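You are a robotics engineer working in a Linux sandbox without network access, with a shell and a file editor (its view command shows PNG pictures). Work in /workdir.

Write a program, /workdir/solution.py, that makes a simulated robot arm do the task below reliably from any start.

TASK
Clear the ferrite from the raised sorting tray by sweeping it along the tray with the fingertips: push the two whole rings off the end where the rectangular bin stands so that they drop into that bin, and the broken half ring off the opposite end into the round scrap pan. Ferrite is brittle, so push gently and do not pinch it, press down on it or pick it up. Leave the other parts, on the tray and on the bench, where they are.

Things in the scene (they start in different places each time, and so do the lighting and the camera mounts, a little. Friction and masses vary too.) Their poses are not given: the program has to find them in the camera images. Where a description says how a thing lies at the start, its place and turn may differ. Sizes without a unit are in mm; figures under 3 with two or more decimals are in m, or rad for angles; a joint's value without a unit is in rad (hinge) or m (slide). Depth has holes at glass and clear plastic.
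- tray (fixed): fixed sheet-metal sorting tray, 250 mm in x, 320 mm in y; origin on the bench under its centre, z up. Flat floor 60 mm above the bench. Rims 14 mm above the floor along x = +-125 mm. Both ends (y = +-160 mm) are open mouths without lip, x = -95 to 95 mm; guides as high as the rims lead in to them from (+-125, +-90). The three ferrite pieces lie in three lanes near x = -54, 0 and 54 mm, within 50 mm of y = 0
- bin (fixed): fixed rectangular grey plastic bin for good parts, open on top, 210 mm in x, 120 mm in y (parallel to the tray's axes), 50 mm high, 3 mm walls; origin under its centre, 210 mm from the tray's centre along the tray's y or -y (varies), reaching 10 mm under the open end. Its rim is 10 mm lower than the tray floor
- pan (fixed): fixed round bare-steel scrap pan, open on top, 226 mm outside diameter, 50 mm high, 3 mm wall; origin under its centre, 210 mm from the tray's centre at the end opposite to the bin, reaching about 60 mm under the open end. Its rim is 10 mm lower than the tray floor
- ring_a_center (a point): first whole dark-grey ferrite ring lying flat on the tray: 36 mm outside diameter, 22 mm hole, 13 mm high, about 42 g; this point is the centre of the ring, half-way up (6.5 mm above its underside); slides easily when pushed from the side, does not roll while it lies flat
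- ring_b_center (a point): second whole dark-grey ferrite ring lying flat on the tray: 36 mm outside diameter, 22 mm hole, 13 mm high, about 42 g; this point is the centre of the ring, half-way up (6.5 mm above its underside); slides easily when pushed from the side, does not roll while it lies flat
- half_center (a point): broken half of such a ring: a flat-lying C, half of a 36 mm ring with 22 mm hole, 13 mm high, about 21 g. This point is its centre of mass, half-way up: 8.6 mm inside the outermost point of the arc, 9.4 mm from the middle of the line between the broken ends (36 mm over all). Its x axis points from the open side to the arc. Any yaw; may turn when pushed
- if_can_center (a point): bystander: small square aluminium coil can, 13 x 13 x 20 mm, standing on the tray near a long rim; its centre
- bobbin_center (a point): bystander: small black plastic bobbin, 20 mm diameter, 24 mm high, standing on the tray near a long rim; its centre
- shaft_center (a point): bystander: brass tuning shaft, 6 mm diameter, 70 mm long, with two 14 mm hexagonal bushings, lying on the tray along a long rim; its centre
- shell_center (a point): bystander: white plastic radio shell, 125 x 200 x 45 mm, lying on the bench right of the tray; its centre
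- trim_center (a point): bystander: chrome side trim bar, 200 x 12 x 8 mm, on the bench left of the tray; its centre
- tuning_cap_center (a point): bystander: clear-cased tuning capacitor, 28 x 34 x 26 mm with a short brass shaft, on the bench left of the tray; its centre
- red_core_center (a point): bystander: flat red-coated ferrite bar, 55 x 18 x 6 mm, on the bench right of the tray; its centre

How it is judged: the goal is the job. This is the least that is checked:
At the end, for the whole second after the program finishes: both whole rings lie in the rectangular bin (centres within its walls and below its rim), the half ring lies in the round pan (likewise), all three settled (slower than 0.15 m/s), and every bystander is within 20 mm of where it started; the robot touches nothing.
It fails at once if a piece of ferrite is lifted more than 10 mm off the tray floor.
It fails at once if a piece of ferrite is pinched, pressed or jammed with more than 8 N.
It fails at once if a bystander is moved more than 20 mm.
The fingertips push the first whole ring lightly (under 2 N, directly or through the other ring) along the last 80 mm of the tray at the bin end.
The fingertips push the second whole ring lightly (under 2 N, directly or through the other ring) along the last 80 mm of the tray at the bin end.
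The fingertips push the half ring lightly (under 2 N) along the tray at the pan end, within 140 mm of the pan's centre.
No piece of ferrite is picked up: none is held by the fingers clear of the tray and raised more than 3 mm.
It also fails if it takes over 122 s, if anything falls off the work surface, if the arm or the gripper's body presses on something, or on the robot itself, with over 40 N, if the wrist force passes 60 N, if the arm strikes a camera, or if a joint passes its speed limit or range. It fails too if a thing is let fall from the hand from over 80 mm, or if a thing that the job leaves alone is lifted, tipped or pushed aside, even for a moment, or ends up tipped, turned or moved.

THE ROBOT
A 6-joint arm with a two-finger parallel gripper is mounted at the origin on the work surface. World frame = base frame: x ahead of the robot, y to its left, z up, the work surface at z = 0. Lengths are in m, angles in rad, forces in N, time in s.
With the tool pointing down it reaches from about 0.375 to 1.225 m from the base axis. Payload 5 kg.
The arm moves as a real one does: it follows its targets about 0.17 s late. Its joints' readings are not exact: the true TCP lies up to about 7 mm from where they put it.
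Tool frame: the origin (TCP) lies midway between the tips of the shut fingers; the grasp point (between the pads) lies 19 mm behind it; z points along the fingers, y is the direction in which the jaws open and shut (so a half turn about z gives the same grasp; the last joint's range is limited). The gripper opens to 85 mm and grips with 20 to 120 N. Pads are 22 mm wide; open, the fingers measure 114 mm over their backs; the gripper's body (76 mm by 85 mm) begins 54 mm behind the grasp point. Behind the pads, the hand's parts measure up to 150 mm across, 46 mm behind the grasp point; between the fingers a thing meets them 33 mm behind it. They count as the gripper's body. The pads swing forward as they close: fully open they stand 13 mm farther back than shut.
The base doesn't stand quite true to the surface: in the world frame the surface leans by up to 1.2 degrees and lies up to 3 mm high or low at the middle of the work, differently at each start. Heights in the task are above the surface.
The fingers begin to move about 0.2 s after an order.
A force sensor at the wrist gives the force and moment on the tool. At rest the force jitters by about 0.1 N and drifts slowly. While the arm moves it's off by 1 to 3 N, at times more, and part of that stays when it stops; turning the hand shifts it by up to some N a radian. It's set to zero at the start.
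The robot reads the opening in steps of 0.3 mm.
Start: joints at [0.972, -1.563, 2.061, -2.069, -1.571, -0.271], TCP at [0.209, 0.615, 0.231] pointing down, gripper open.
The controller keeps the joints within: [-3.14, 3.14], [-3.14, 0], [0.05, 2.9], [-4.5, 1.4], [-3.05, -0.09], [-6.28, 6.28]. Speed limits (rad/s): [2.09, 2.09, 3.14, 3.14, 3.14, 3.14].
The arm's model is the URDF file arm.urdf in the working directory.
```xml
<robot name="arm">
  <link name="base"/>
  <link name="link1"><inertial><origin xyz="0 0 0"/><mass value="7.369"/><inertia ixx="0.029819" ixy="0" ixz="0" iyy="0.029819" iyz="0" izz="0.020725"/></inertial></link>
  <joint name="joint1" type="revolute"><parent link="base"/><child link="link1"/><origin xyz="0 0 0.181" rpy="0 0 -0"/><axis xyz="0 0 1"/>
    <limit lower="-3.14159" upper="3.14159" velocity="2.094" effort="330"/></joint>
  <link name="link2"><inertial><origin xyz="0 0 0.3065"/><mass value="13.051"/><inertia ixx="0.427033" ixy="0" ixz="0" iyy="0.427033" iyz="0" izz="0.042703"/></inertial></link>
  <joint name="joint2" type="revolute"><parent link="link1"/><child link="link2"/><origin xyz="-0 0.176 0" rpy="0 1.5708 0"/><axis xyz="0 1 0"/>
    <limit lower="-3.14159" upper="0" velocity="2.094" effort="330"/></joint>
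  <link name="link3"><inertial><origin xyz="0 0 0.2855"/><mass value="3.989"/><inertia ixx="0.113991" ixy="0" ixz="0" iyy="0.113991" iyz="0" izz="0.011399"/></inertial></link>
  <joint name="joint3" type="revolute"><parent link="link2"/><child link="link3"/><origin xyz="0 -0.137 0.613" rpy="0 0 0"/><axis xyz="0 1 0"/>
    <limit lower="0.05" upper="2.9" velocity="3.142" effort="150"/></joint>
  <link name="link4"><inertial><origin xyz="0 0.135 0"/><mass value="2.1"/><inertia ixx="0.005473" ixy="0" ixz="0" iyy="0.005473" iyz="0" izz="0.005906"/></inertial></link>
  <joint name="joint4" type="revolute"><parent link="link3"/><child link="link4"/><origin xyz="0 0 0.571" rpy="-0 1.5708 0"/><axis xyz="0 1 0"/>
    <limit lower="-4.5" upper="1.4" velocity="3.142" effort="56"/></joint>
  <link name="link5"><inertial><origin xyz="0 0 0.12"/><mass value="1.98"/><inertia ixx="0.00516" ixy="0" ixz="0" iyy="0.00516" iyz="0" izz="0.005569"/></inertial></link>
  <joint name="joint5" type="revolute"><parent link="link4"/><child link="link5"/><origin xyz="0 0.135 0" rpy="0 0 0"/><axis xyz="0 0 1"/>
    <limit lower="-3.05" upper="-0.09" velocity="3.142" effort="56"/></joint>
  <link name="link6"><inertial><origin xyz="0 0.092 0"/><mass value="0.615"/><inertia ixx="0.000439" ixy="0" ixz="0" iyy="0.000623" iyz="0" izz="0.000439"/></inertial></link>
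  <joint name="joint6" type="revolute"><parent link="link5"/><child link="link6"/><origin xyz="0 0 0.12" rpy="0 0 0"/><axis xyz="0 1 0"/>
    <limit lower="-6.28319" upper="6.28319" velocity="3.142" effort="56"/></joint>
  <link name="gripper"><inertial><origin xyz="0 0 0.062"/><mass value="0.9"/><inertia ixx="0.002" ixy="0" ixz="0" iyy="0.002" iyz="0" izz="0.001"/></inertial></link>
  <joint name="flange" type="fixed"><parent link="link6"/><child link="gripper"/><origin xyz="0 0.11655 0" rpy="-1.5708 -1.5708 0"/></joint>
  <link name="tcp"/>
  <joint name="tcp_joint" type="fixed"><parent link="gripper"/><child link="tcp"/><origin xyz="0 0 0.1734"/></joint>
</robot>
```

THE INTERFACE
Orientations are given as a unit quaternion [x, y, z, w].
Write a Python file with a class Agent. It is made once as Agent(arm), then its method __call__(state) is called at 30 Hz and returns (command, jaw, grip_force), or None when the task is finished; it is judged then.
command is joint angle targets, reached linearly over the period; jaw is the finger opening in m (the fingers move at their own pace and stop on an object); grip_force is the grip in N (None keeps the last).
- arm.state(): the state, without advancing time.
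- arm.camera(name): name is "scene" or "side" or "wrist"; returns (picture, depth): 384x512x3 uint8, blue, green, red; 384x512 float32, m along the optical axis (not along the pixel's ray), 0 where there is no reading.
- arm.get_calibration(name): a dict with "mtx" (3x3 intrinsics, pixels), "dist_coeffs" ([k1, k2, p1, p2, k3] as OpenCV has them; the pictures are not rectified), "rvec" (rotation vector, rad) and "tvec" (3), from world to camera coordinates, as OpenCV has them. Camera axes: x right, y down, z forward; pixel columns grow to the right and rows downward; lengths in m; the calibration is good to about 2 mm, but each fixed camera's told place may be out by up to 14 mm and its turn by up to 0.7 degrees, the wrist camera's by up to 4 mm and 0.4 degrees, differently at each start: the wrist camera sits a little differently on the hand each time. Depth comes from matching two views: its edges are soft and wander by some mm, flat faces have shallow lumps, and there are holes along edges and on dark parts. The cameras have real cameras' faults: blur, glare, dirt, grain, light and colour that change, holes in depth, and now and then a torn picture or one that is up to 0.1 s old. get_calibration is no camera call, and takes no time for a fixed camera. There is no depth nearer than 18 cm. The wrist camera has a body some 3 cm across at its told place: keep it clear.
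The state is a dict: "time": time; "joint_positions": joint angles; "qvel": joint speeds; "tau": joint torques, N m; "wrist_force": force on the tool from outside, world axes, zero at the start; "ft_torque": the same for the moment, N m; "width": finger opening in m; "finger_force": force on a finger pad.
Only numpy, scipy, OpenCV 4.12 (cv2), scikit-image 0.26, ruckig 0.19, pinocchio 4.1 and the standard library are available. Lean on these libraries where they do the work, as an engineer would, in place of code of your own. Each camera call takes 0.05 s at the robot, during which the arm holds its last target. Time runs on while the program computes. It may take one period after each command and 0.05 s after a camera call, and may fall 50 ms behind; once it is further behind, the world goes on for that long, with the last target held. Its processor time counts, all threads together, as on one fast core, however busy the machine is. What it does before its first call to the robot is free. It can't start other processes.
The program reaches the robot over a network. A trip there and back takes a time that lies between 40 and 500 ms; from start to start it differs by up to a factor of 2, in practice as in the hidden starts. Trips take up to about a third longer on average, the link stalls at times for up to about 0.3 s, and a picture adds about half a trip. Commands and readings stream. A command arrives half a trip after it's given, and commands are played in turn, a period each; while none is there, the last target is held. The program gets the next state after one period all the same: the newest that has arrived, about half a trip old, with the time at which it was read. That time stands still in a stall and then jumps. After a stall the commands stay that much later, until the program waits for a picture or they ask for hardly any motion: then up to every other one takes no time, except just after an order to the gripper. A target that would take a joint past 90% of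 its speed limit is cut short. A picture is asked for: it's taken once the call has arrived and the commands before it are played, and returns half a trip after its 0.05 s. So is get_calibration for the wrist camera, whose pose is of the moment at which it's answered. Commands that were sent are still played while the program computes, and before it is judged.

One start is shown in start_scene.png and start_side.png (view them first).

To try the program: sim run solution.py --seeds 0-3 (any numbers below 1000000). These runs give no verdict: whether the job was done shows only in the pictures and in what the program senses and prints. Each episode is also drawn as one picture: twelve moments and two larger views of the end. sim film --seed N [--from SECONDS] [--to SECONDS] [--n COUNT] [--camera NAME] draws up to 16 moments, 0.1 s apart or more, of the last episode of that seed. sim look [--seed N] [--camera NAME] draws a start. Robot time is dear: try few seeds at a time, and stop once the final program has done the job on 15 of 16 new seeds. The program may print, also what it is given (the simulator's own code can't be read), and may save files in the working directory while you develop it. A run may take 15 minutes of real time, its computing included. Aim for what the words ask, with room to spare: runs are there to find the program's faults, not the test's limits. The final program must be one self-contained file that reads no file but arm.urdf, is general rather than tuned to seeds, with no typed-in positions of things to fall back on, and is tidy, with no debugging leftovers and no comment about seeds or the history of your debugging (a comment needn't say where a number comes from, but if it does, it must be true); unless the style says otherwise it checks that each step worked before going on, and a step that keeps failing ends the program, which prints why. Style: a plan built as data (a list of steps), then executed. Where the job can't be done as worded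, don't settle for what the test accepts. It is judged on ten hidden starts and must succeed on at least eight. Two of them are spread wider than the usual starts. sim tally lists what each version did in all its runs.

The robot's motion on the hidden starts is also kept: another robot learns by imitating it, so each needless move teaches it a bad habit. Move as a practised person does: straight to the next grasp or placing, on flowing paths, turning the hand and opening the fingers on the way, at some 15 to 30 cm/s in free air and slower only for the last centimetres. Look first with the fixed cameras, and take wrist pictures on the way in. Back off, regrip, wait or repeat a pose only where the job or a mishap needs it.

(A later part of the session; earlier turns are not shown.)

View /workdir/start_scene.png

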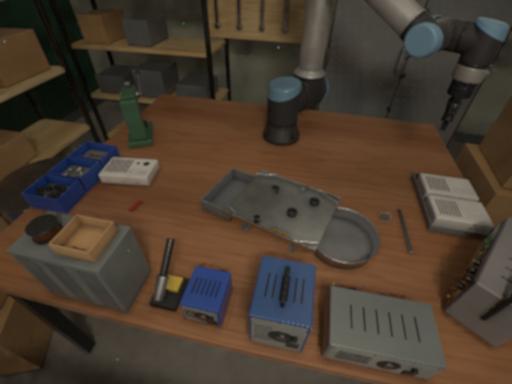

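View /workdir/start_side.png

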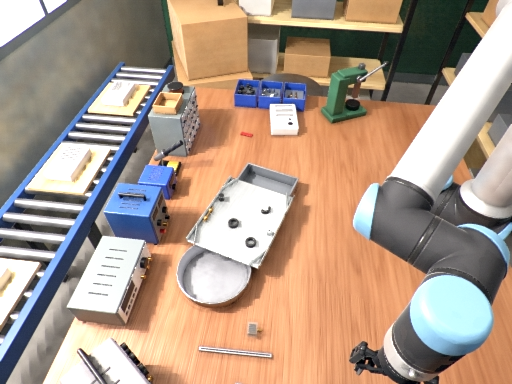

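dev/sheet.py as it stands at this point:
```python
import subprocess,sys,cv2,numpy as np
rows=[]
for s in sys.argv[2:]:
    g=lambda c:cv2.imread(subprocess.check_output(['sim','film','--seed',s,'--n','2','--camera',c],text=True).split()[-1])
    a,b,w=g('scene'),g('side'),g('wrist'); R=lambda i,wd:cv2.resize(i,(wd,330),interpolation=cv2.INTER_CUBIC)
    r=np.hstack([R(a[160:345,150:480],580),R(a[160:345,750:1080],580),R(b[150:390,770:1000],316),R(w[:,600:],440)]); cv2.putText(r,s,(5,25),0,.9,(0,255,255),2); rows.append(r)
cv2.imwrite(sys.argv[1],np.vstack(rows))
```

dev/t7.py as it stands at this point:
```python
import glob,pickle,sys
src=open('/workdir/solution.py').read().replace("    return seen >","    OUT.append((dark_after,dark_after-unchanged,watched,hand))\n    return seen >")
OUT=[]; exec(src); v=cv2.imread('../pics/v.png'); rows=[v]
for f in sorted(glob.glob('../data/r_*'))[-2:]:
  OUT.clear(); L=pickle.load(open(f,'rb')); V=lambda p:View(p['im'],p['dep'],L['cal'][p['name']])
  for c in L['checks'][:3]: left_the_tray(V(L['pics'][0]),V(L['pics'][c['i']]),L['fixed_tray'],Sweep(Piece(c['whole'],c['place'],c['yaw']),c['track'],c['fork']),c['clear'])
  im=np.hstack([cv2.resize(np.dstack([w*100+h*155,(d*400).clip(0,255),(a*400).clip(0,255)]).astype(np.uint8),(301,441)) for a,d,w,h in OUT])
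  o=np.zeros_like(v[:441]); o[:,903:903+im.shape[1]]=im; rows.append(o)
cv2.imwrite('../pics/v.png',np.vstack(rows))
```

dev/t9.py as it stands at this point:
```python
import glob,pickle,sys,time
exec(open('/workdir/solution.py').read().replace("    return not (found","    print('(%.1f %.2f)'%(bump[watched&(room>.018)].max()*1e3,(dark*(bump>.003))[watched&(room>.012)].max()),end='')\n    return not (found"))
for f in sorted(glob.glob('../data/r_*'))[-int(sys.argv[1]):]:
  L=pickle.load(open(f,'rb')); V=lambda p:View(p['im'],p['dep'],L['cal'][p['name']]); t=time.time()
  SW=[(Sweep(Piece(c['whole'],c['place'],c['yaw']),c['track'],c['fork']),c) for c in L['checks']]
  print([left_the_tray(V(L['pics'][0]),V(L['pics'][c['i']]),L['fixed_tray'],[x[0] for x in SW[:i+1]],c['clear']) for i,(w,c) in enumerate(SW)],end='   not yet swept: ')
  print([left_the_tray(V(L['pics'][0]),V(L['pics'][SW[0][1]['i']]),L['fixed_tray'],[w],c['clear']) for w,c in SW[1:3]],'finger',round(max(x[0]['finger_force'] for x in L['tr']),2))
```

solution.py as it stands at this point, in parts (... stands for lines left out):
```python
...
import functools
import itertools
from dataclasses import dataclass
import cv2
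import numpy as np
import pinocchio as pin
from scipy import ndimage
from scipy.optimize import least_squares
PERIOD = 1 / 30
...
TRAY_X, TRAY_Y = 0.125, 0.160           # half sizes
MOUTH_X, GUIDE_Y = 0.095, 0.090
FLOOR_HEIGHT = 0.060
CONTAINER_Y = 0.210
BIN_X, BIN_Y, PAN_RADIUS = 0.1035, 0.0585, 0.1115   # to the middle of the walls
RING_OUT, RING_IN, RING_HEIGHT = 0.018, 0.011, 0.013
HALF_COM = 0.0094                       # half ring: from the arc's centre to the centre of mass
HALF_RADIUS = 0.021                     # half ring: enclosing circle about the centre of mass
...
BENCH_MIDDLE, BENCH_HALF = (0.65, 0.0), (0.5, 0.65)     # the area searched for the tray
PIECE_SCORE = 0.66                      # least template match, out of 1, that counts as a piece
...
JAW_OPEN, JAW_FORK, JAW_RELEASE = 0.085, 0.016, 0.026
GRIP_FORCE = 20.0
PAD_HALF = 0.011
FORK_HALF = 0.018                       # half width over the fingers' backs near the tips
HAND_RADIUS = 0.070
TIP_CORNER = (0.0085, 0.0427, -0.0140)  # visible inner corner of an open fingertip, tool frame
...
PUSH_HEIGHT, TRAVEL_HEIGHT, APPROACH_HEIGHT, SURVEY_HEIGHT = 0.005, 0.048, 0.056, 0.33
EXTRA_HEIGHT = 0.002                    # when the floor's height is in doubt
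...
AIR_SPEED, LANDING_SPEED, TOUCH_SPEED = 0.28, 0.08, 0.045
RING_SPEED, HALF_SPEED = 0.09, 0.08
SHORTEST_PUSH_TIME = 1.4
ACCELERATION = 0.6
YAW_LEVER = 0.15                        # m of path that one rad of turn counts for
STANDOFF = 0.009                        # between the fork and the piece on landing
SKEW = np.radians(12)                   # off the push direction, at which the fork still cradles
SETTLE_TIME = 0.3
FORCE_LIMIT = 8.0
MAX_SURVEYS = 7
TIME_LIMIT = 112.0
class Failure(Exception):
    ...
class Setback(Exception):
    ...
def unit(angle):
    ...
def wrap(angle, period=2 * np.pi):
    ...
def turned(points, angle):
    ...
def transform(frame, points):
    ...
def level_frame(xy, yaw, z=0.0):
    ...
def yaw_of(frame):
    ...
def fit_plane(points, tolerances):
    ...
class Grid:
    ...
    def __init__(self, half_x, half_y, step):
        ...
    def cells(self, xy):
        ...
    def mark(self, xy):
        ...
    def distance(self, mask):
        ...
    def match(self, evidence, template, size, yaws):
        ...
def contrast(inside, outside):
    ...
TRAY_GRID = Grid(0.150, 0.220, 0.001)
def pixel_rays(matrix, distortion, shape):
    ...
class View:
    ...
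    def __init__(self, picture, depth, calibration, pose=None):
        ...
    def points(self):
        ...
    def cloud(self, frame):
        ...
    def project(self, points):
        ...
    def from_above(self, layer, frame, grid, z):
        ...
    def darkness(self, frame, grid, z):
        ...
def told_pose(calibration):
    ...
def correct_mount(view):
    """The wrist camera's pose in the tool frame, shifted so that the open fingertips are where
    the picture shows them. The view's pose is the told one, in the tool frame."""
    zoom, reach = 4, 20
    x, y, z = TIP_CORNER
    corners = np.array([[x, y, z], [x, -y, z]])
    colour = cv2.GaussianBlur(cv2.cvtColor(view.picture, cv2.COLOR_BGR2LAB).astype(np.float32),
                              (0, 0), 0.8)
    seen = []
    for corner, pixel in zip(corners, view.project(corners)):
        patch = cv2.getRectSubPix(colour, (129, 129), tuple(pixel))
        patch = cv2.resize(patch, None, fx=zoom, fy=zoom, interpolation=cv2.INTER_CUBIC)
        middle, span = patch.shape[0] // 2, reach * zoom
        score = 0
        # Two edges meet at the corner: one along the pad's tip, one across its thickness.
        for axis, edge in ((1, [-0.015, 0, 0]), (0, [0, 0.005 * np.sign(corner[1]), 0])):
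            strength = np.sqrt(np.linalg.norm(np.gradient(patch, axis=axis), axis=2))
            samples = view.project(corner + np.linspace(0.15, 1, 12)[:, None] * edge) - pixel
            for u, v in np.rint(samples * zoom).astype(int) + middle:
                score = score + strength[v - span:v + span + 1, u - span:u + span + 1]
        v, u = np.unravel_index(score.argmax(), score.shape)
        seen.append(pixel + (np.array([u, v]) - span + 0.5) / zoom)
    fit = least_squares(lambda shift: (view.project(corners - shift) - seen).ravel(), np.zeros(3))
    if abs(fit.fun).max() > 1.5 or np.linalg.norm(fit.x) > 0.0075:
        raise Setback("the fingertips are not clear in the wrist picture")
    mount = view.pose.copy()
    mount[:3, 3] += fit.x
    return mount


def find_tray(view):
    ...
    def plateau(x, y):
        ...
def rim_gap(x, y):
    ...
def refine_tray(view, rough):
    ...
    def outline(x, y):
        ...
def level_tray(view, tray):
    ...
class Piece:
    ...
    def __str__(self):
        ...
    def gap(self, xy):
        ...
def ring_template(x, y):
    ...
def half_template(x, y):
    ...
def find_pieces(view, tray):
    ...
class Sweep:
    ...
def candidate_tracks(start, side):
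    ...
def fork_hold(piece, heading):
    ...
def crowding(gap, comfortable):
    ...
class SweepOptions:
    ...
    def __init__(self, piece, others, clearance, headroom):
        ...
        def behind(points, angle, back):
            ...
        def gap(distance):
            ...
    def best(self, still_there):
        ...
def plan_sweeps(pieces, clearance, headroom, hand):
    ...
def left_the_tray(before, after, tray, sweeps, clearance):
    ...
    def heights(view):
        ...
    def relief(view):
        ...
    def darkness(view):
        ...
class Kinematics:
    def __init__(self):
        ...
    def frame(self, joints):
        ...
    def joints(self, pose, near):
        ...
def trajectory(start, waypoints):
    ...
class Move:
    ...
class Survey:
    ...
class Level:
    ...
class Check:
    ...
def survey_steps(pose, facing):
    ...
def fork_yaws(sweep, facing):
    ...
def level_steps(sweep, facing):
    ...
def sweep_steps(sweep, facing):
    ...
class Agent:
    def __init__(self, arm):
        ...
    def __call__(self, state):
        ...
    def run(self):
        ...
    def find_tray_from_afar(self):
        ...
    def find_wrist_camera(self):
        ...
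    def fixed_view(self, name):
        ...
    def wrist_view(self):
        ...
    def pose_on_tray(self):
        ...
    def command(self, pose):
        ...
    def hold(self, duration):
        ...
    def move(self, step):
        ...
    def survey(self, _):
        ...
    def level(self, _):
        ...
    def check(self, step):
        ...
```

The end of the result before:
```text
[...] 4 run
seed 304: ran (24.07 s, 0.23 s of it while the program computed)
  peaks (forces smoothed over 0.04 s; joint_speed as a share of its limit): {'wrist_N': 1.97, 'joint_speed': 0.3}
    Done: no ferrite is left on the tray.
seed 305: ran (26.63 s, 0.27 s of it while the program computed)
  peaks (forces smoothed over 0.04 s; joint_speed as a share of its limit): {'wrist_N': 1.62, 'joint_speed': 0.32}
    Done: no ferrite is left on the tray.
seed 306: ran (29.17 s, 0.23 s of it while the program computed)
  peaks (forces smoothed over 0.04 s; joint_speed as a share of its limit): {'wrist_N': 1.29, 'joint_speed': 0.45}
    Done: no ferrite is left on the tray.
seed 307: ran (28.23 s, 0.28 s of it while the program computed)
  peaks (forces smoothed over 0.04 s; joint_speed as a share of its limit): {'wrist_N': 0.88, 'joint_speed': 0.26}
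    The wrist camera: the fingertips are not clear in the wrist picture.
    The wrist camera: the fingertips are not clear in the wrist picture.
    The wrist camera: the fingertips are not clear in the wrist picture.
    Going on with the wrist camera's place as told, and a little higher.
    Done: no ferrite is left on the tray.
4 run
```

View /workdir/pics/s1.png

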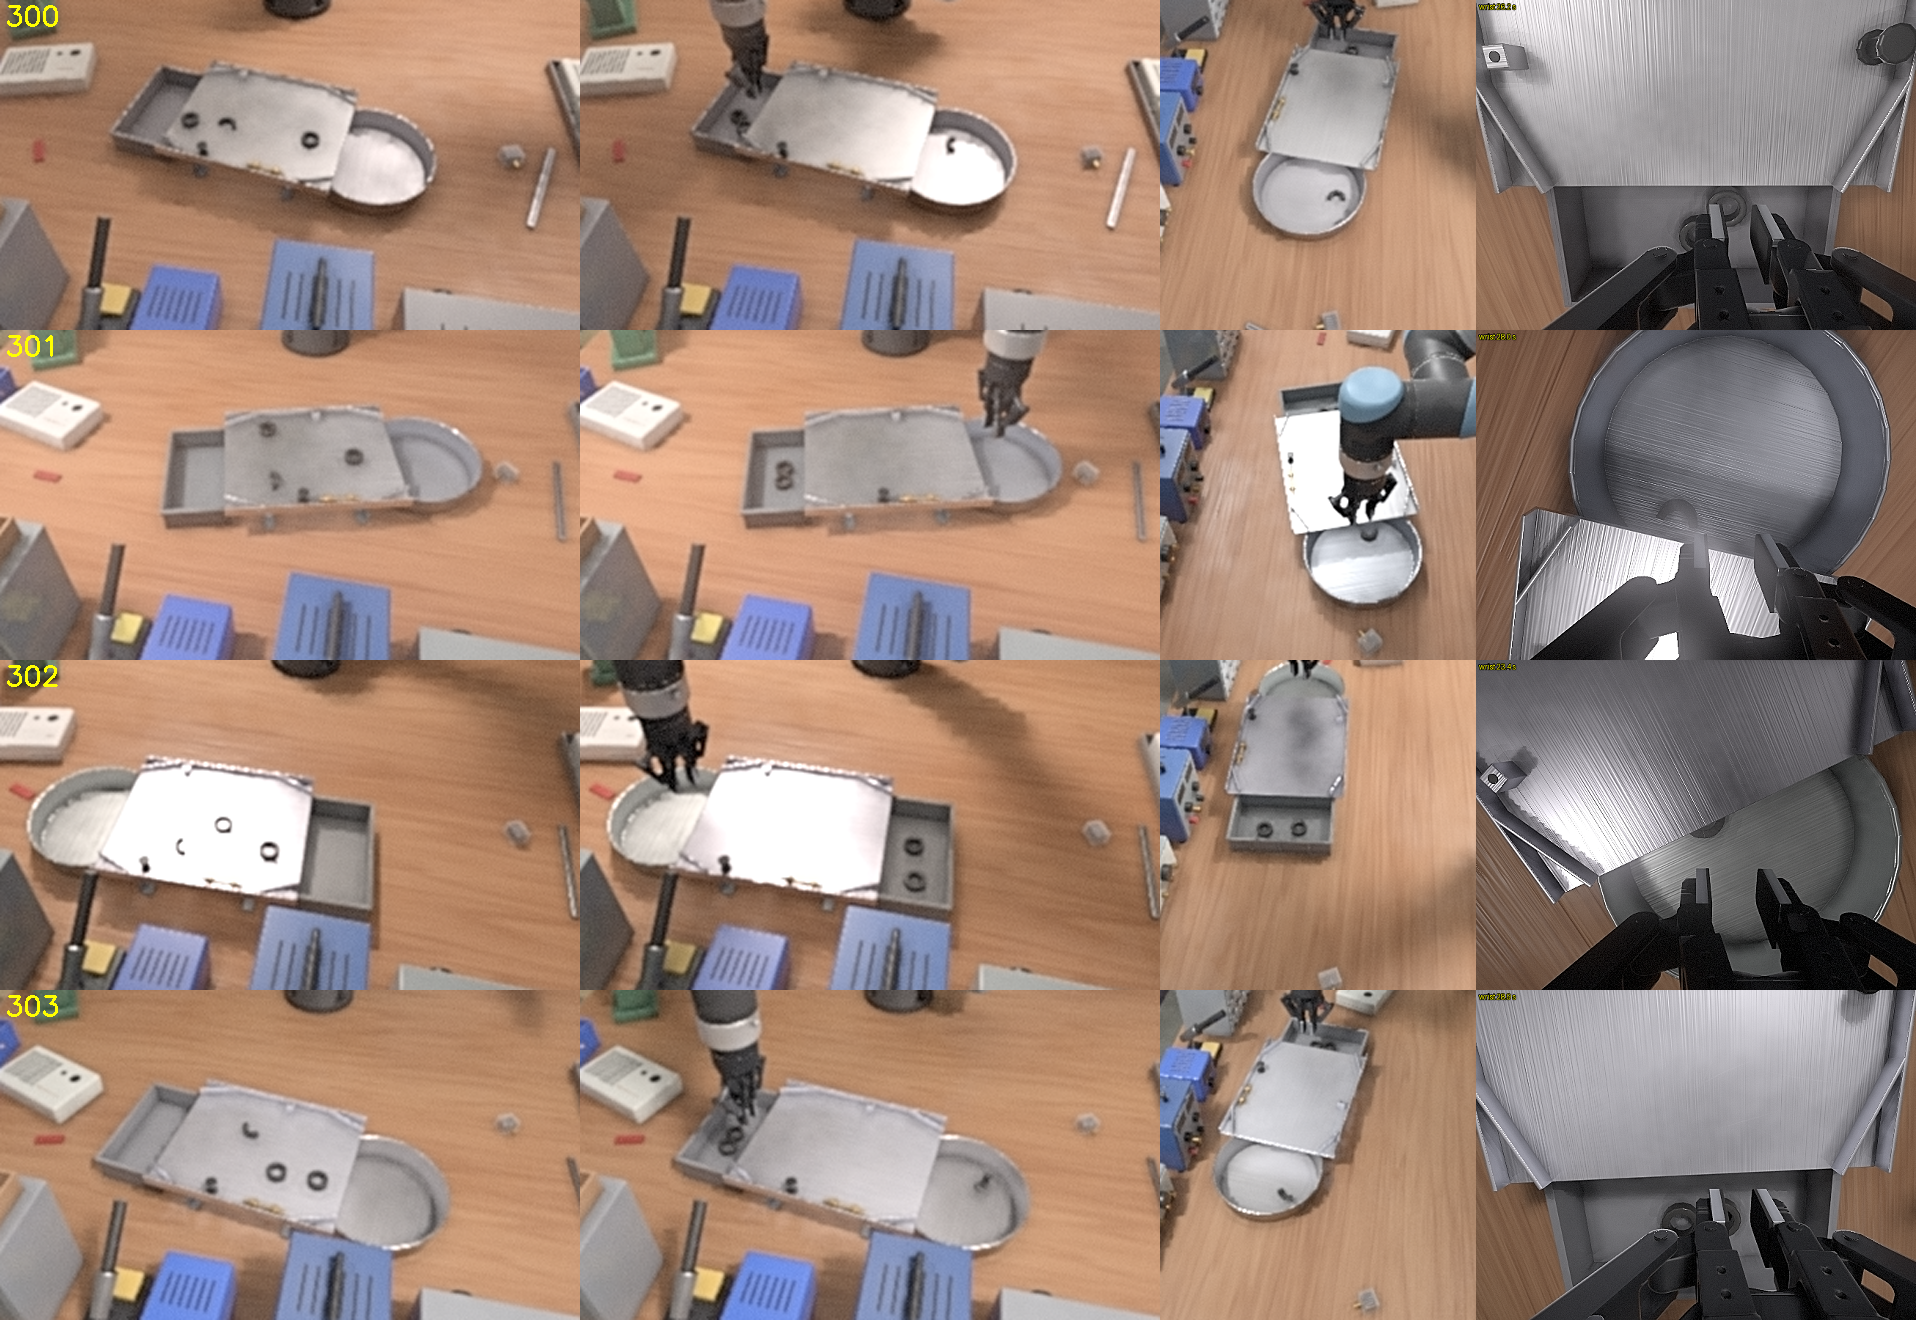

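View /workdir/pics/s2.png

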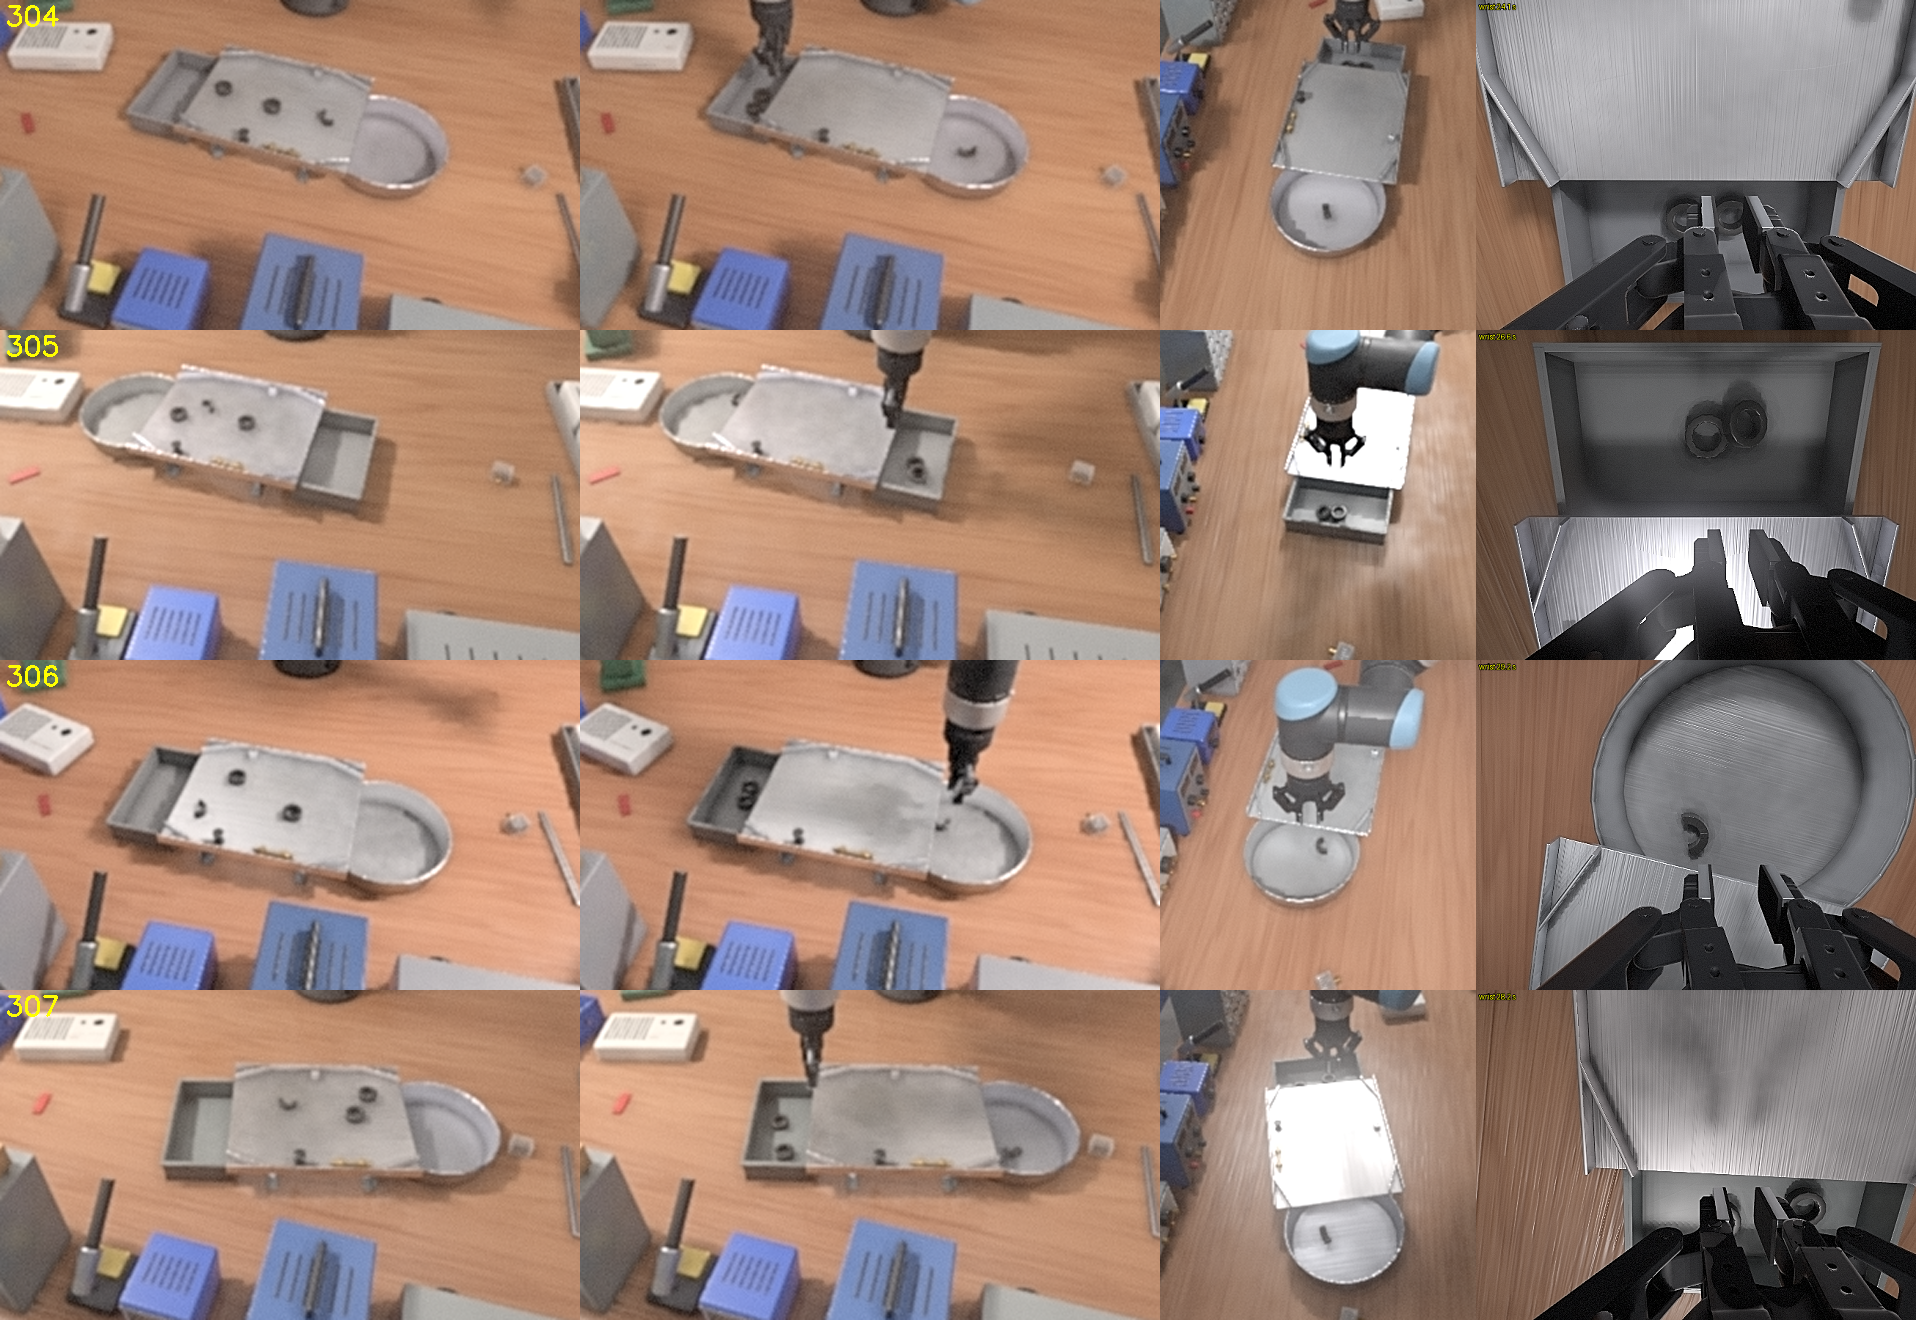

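```bash
cd /workdir; rm -f data/cap_x*; cat > dev/cap3.py <<'E'
import pickle
class Agent:
    def __init__(s, arm): pickle.dump((arm.camera('wrist'),arm.get_calibration('wrist'),arm.state()),open('/workdir/data/m307.pkl','wb'))
    def __call__(s,st): return None
E
sim run dev/cap3.py --seeds 307 >/dev/null; cd dev; cat > t11.py <<'E'
import glob,pickle
OUT=[]
exec(open('/workdir/solution.py').read().replace("    if abs(fit.fun).max() > 1.5","    OUT.append(seen); print(fit.fun.round(1),(fit.x*1e3).round(1))\n    if abs(fit.fun).max() > 1.5")); K=Kinematics()
(im,dep),cal,st=pickle.load(open('../data/m307.pkl','rb')); m=np.linalg.inv(K.frame(st['joint_positions']))@told_pose(cal)
try: correct_mount(View(im,dep,cal,m))
except Setback: pass
g=cv2.resize((255*(im/255.)**.6).astype(np.uint8),None,fx=5,fy=5,interpolation=cv2.INTER_CUBIC)
for u,v in OUT[-1]: cv2.circle(g,(int(u*5+2),int(v*5+2)),3,(0,255,0),-1)
cv2.imwrite('../pics/v.png',np.hstack([g[1100:1600,700:1150],g[1100:1600,1850:2300]]))
for f in sorted(glob.glob('../data/r_*')):
    p=pickle.load(open(f,'rb'))['pics'][1]; correct_mount(View(p['im'],p['dep'],cal,m))
E
python3 t11.py
```

View /workdir/pics/v.png

```text
[ 0.   6.5  0.  -6.5] [-6.4  2.1 11.7]
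[-0.  -0.5 -0.   0.5] [ 2.3 -0.8 -0.6]
[ 0.   0.5  0.  -0.5] [1.  2.6 0.2]
[ 0.  0.  0. -0.] [-1.6  3.4  2.4]
[-0.  -0.1 -0.   0.1] [ 1.1 -1.   0.5]
[-0.  -0.5 -0.   0.5] [1.2 0.6 2.5]
[-0.  -0.5 -0.   0.5] [-0.6 -2.1  1.6]
[-0.  -0.5 -0.   0.5] [ 1.6 -0.6  2.6]
[-0.  -0.6 -0.   0.6] [-3.   0.6  2.1]
[-0.  -0.6 -0.   0.6] [ 0.4  2.  -0.3]
[-0.  -0.5 -0.   0.5] [ 2.3 -0.8 -0.6]
[ 0.   0.5  0.  -0.5] [-0.8 -0.9 -1.7]
[-0. -0. -0.  0.] [ 1.4 -0.1  1.8]
[-0.  -0.6 -0.   0.6] [-1.8 -3.6  0.4]
[-0.  -0.6 -0.   0.6] [-1.8 -3.6  0.4]
[-0. -0. -0.  0.] [ 1.4 -0.1  1.8]
[-0. -1. -0.  1.] [-0.3  0.8 -1.4]
[ 0.  0.  0. -0.] [ 0.5 -0.4 -4.1]
```

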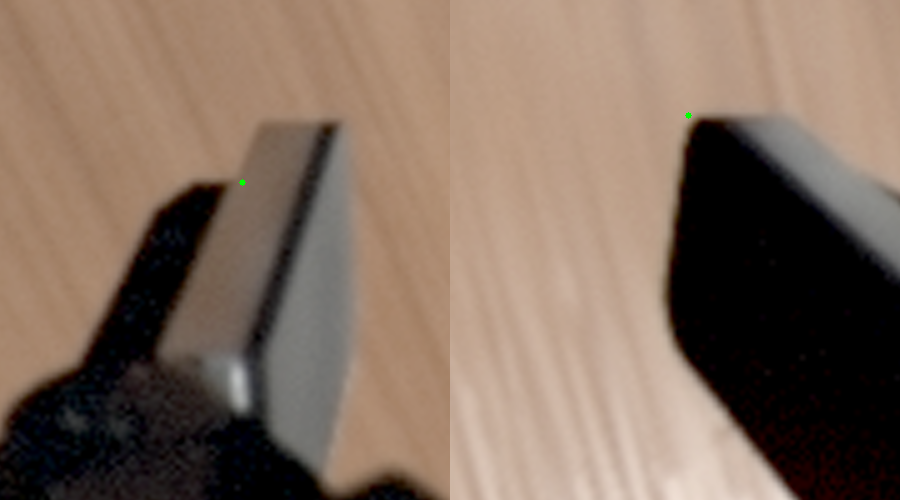

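```bash
cd /workdir; for r in 308-311 312-315; do sim run solution.py --seeds $r | grep -v -e drawn -e printed; done; python3 dev/sheet.py pics/s1.png 308 309 310 311; python3 dev/sheet.py pics/s2.png 312 313 314 315
```

View /workdir/pics/s1.png

View /workdir/pics/s2.png

```text
seed 308: ran (28.23 s, 0.22 s of it while the program computed)
  peaks (forces smoothed over 0.04 s; joint_speed as a share of its limit): {'wrist_N': 1.01, 'joint_speed': 0.25}
    Done: no ferrite is left on the tray.
seed 309: ran (26.12 s, 0.25 s of it while the program computed)
  peaks (forces smoothed over 0.04 s; joint_speed as a share of its limit): {'wrist_N': 1.03, 'joint_speed': 0.3}
    Done: no ferrite is left on the tray.
seed 310: ran (28.78 s, 0.25 s of it while the program computed)
  peaks (forces smoothed over 0.04 s; joint_speed as a share of its limit): {'wrist_N': 1.54, 'joint_speed': 0.31}
    Done: no ferrite is left on the tray.
seed 311: ran (23.32 s, 0.3 s of it while the program computed)
  peaks (forces smoothed over 0.04 s; joint_speed as a share of its limit): {'wrist_N': 0.92, 'joint_speed': 0.4}
    Done: no ferrite is left on the tray.
4 run
seed 312: ran (29.63 s, 0.23 s of it while the program computed)
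  peaks (forces smoothed over 0.04 s; joint_speed as a share of its limit): {'wrist_N': 1.96, 'joint_speed': 0.31}
    Done: no ferrite is left on the tray.
seed 313: ran (25.94 s, 0.26 s of it while the program computed)
  peaks (forces smoothed over 0.04 s; joint_speed as a share of its limit): {'wrist_N': 1.68, 'joint_speed': 0.26}
    Done: no ferrite is left on the tray.
seed 314: ran (28.05 s, 0.24 s of it while the program computed)
  peaks (forces smoothed over 0.04 s; joint_speed as a share of its limit): {'wrist_N': 0.89, 'joint_speed': 0.3}
    Done: no ferrite is left on the tray.
seed 315: ran (25.82 s, 0.29 s of it while the program computed)
  peaks (forces smoothed over 0.04 s; joint_speed as a share of its limit): {'wrist_N': 0.98, 'joint_speed': 0.39}
    Done: no ferrite is left on the tray.
4 run
```

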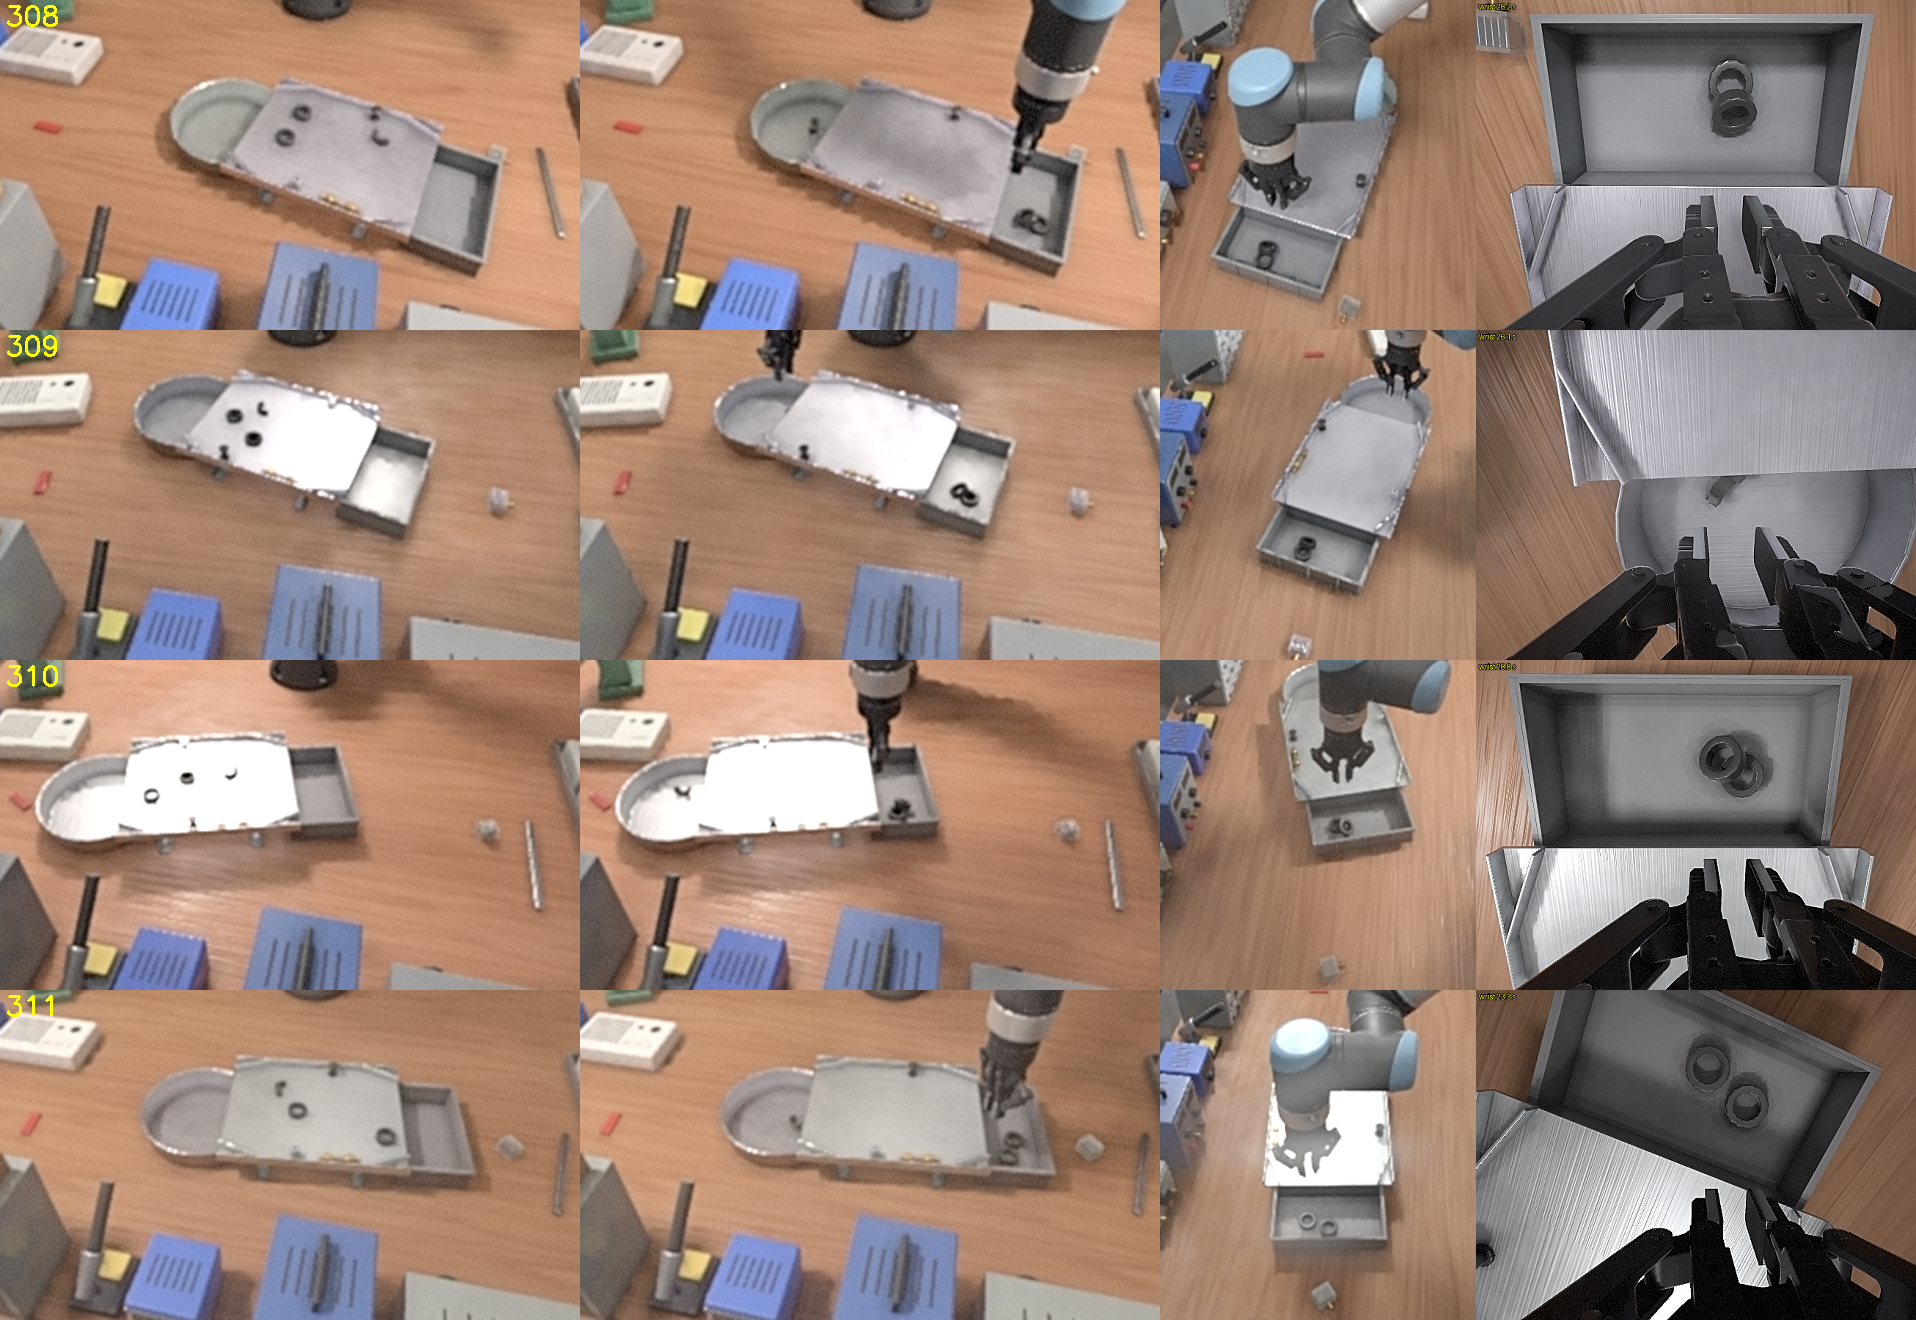

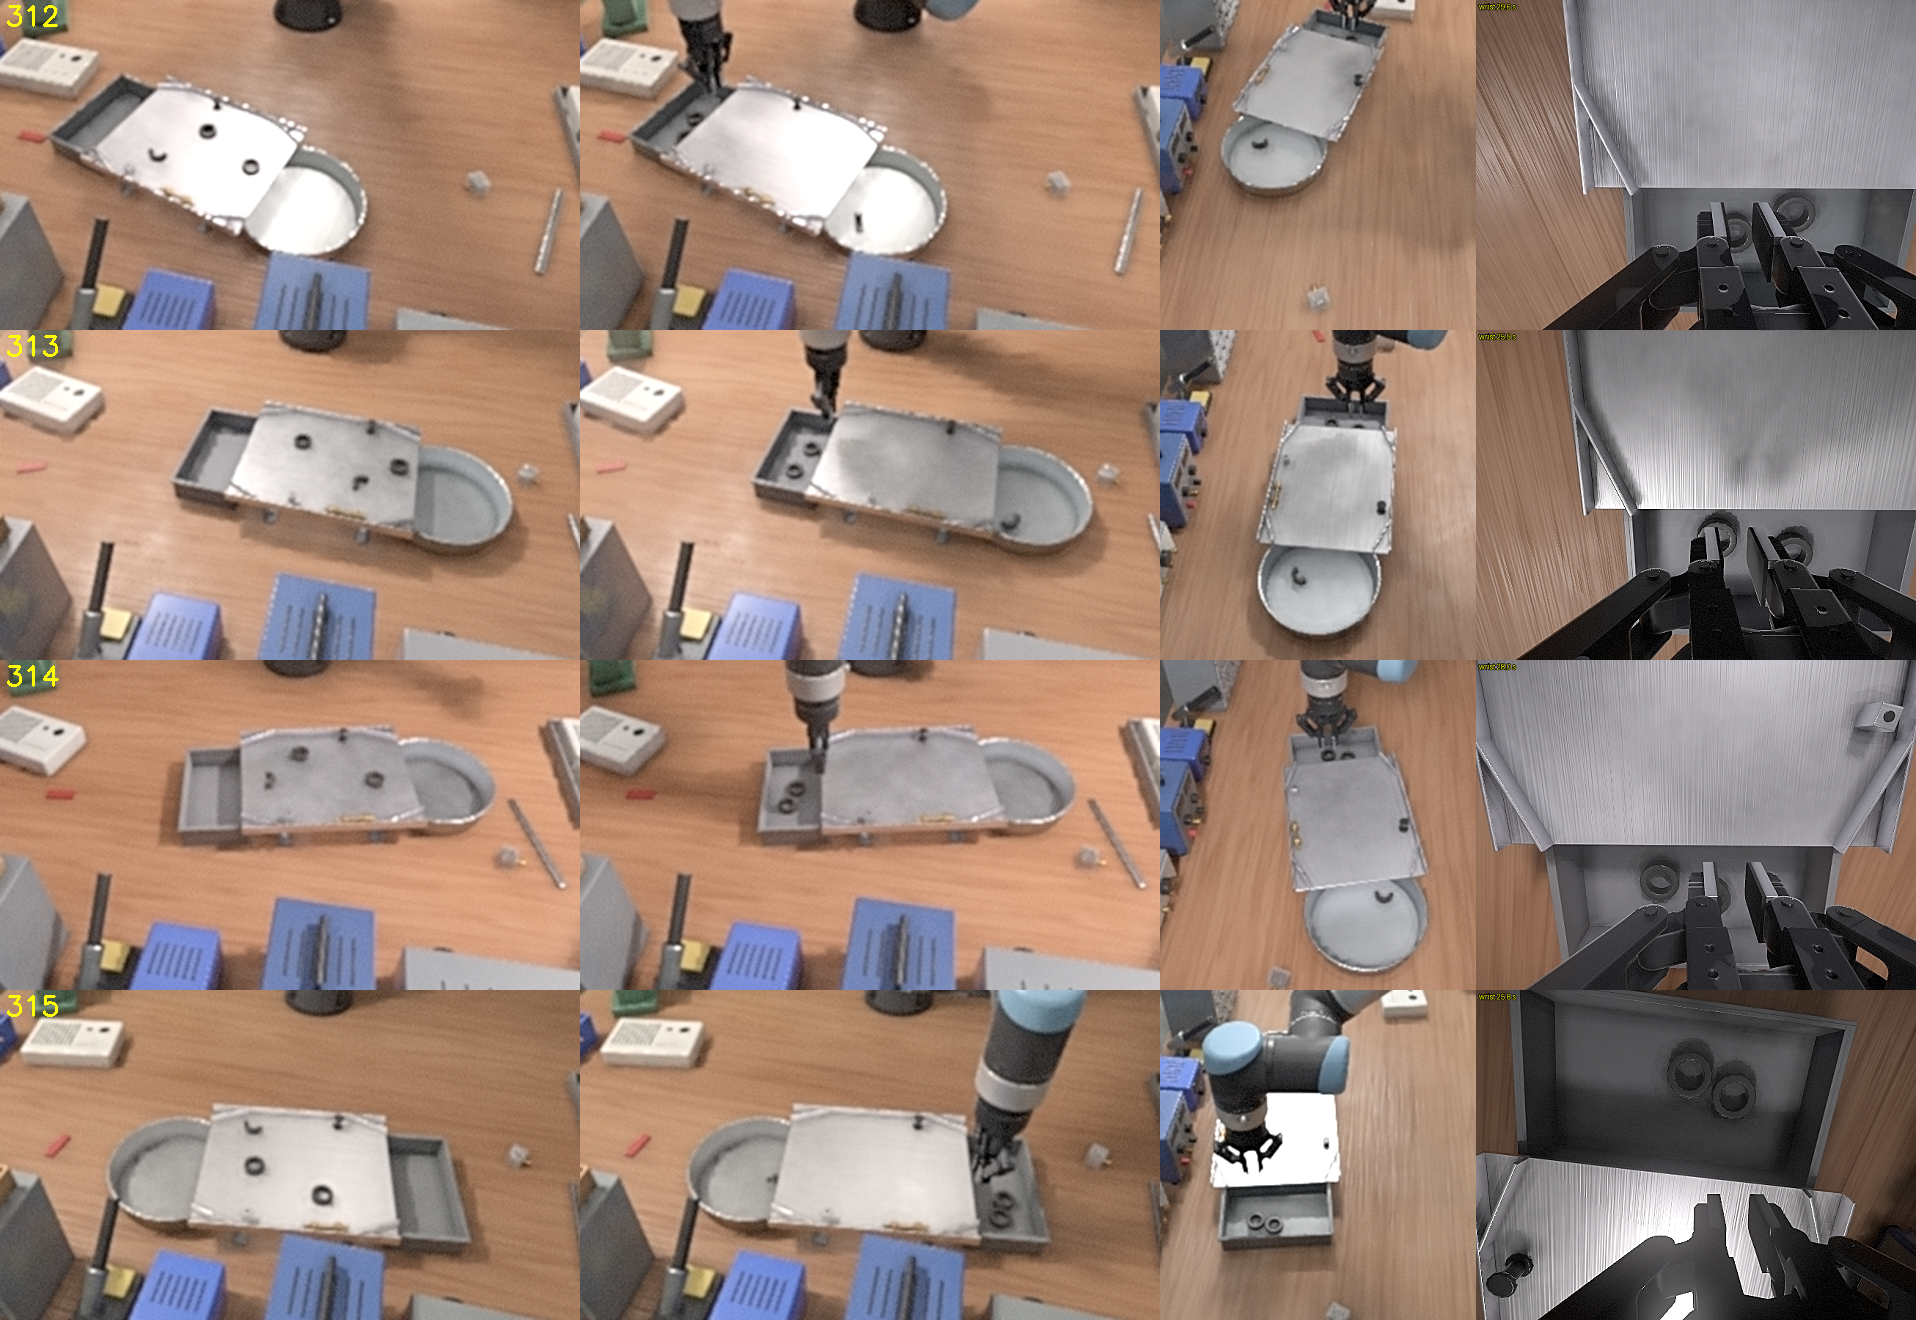

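```bash
cd /workdir; sim tally solution.py | tail -20; grep -n -i -E "seed|debug|pickle|open\(" solution.py; wc -l solution.py; sed -n '/^def left_the_tray/,/^# ---/p' solution.py
```

```text
version 1, dev/cap.py: 3 runs, on seeds 0-2; peak wrist force 0 N, highest fall 0 mm, largest shift of a thing to be left alone 0 mm
version 2, dev/cap2.py: 4 runs, on seeds 16-19; peak wrist force 1 N, highest fall 0 mm, largest shift of a thing to be left alone 0 mm
version 3, dev/logged.py: 3 runs, on seeds 0-2; peak wrist force 60 N, highest fall 43 mm, largest shift of a thing to be left alone 0 mm
version 4, dev/logged.py: 4 runs, on seeds 13-16; peak wrist force 2 N, highest fall 25 mm, largest shift of a thing to be left alone 0 mm
version 5, dev/logged.py: 3 runs, on seeds 17-19; peak wrist force 2 N, highest fall 29 mm, largest shift of a thing to be left alone 0 mm
version 6, dev/miss.py: 1 runs, on seeds 2; peak wrist force 2 N, highest fall 25 mm, largest shift of a thing to be left alone 0 mm
version 7, solution.py: 12 runs, on seeds 100-111; peak wrist force 2 N, highest fall 40 mm, largest shift of a thing to be left alone 0 mm
version 8, dev/logged.py: 3 runs, on seeds 107,109-110; peak wrist force 2 N, highest fall 23 mm, largest shift of a thing to be left alone 0 mm
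version 9, dev/logged.py: 4 runs, on seeds 109-110,201,203; peak wrist force 2 N, highest fall 30 mm, largest shift of a thing to be left alone 0 mm
version 10, solution.py: 8 runs, on seeds 200-207; peak wrist force 2 N, highest fall 36 mm, largest shift of a thing to be left alone 0 mm
version 11, solution.py as it stands: 16 runs, on seeds 300-315; peak wrist force 2 N, highest fall 38 mm, largest shift of a thing to be left alone 0 mm
version 12, dev/cap3.py: 1 runs, on seeds 307; peak wrist force 0 N, highest fall 0 mm, largest shift of a thing to be left alone 0 mm
842 solution.py
def left_the_tray(before, after, tray, sweeps, clearance):
    """Whether a fixed camera sees nothing new along the last of the sweeps made: neither a bump,
    nor a dark spot that is a little raised. The tray frame is the one that this camera found."""
    grid = Grid(0.150, 0.220, 0.002)
    elsewhere = np.all([sweep.piece.gap(grid.xy) > 0.015 for sweep in sweeps], axis=0)

    def heights(view):
        return view.from_above(view.cloud(tray)[..., 2], tray, grid, RING_HEIGHT / 2)

    def relief(view):
        height = heights(view)
        valid = abs(height - 0.004) < 0.02
        near, wide = (cv2.GaussianBlur(np.where(valid, height, 0), (0, 0), sigma)
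                      / (cv2.GaussianBlur(valid.astype(np.float32), (0, 0), sigma) + 1e-6)
                      for sigma in (2, 14))
        return (near - wide).clip(0)

    def darkness(view):
        return cv2.blur(view.darkness(tray, grid, RING_HEIGHT / 2), (5, 5))

    bump, dark = (cue(after) - ndimage.maximum_filter(cue(before), 5) * elsewhere
                  for cue in (relief, darkness))
    watched = (grid.distance(grid.mark(sweeps[-1].track)) < 0.045) & (abs(grid.y) < TRAY_Y - 0.004)
    watched &= grid.distance(heights(after) > 0.025) > 0.02         # not behind the hand
    # A bystander also covers the floor behind it, as the camera sees it.
    camera = transform(np.linalg.inv(tray), after.pose[:3, 3])
    room = np.min([clearance[TRAY_GRID.cells(grid.xy + (camera[:2] - grid.xy) * z / camera[2])]
                   for z in (0, 0.01, 0.02)], axis=0)
    watched &= room > 0.018
    found = (bump > 0.0043) | ((bump > 0.003) & (dark > 0.22))
    return not (found & watched).any()


# ---------------------------------------------------------------------------- motion
```

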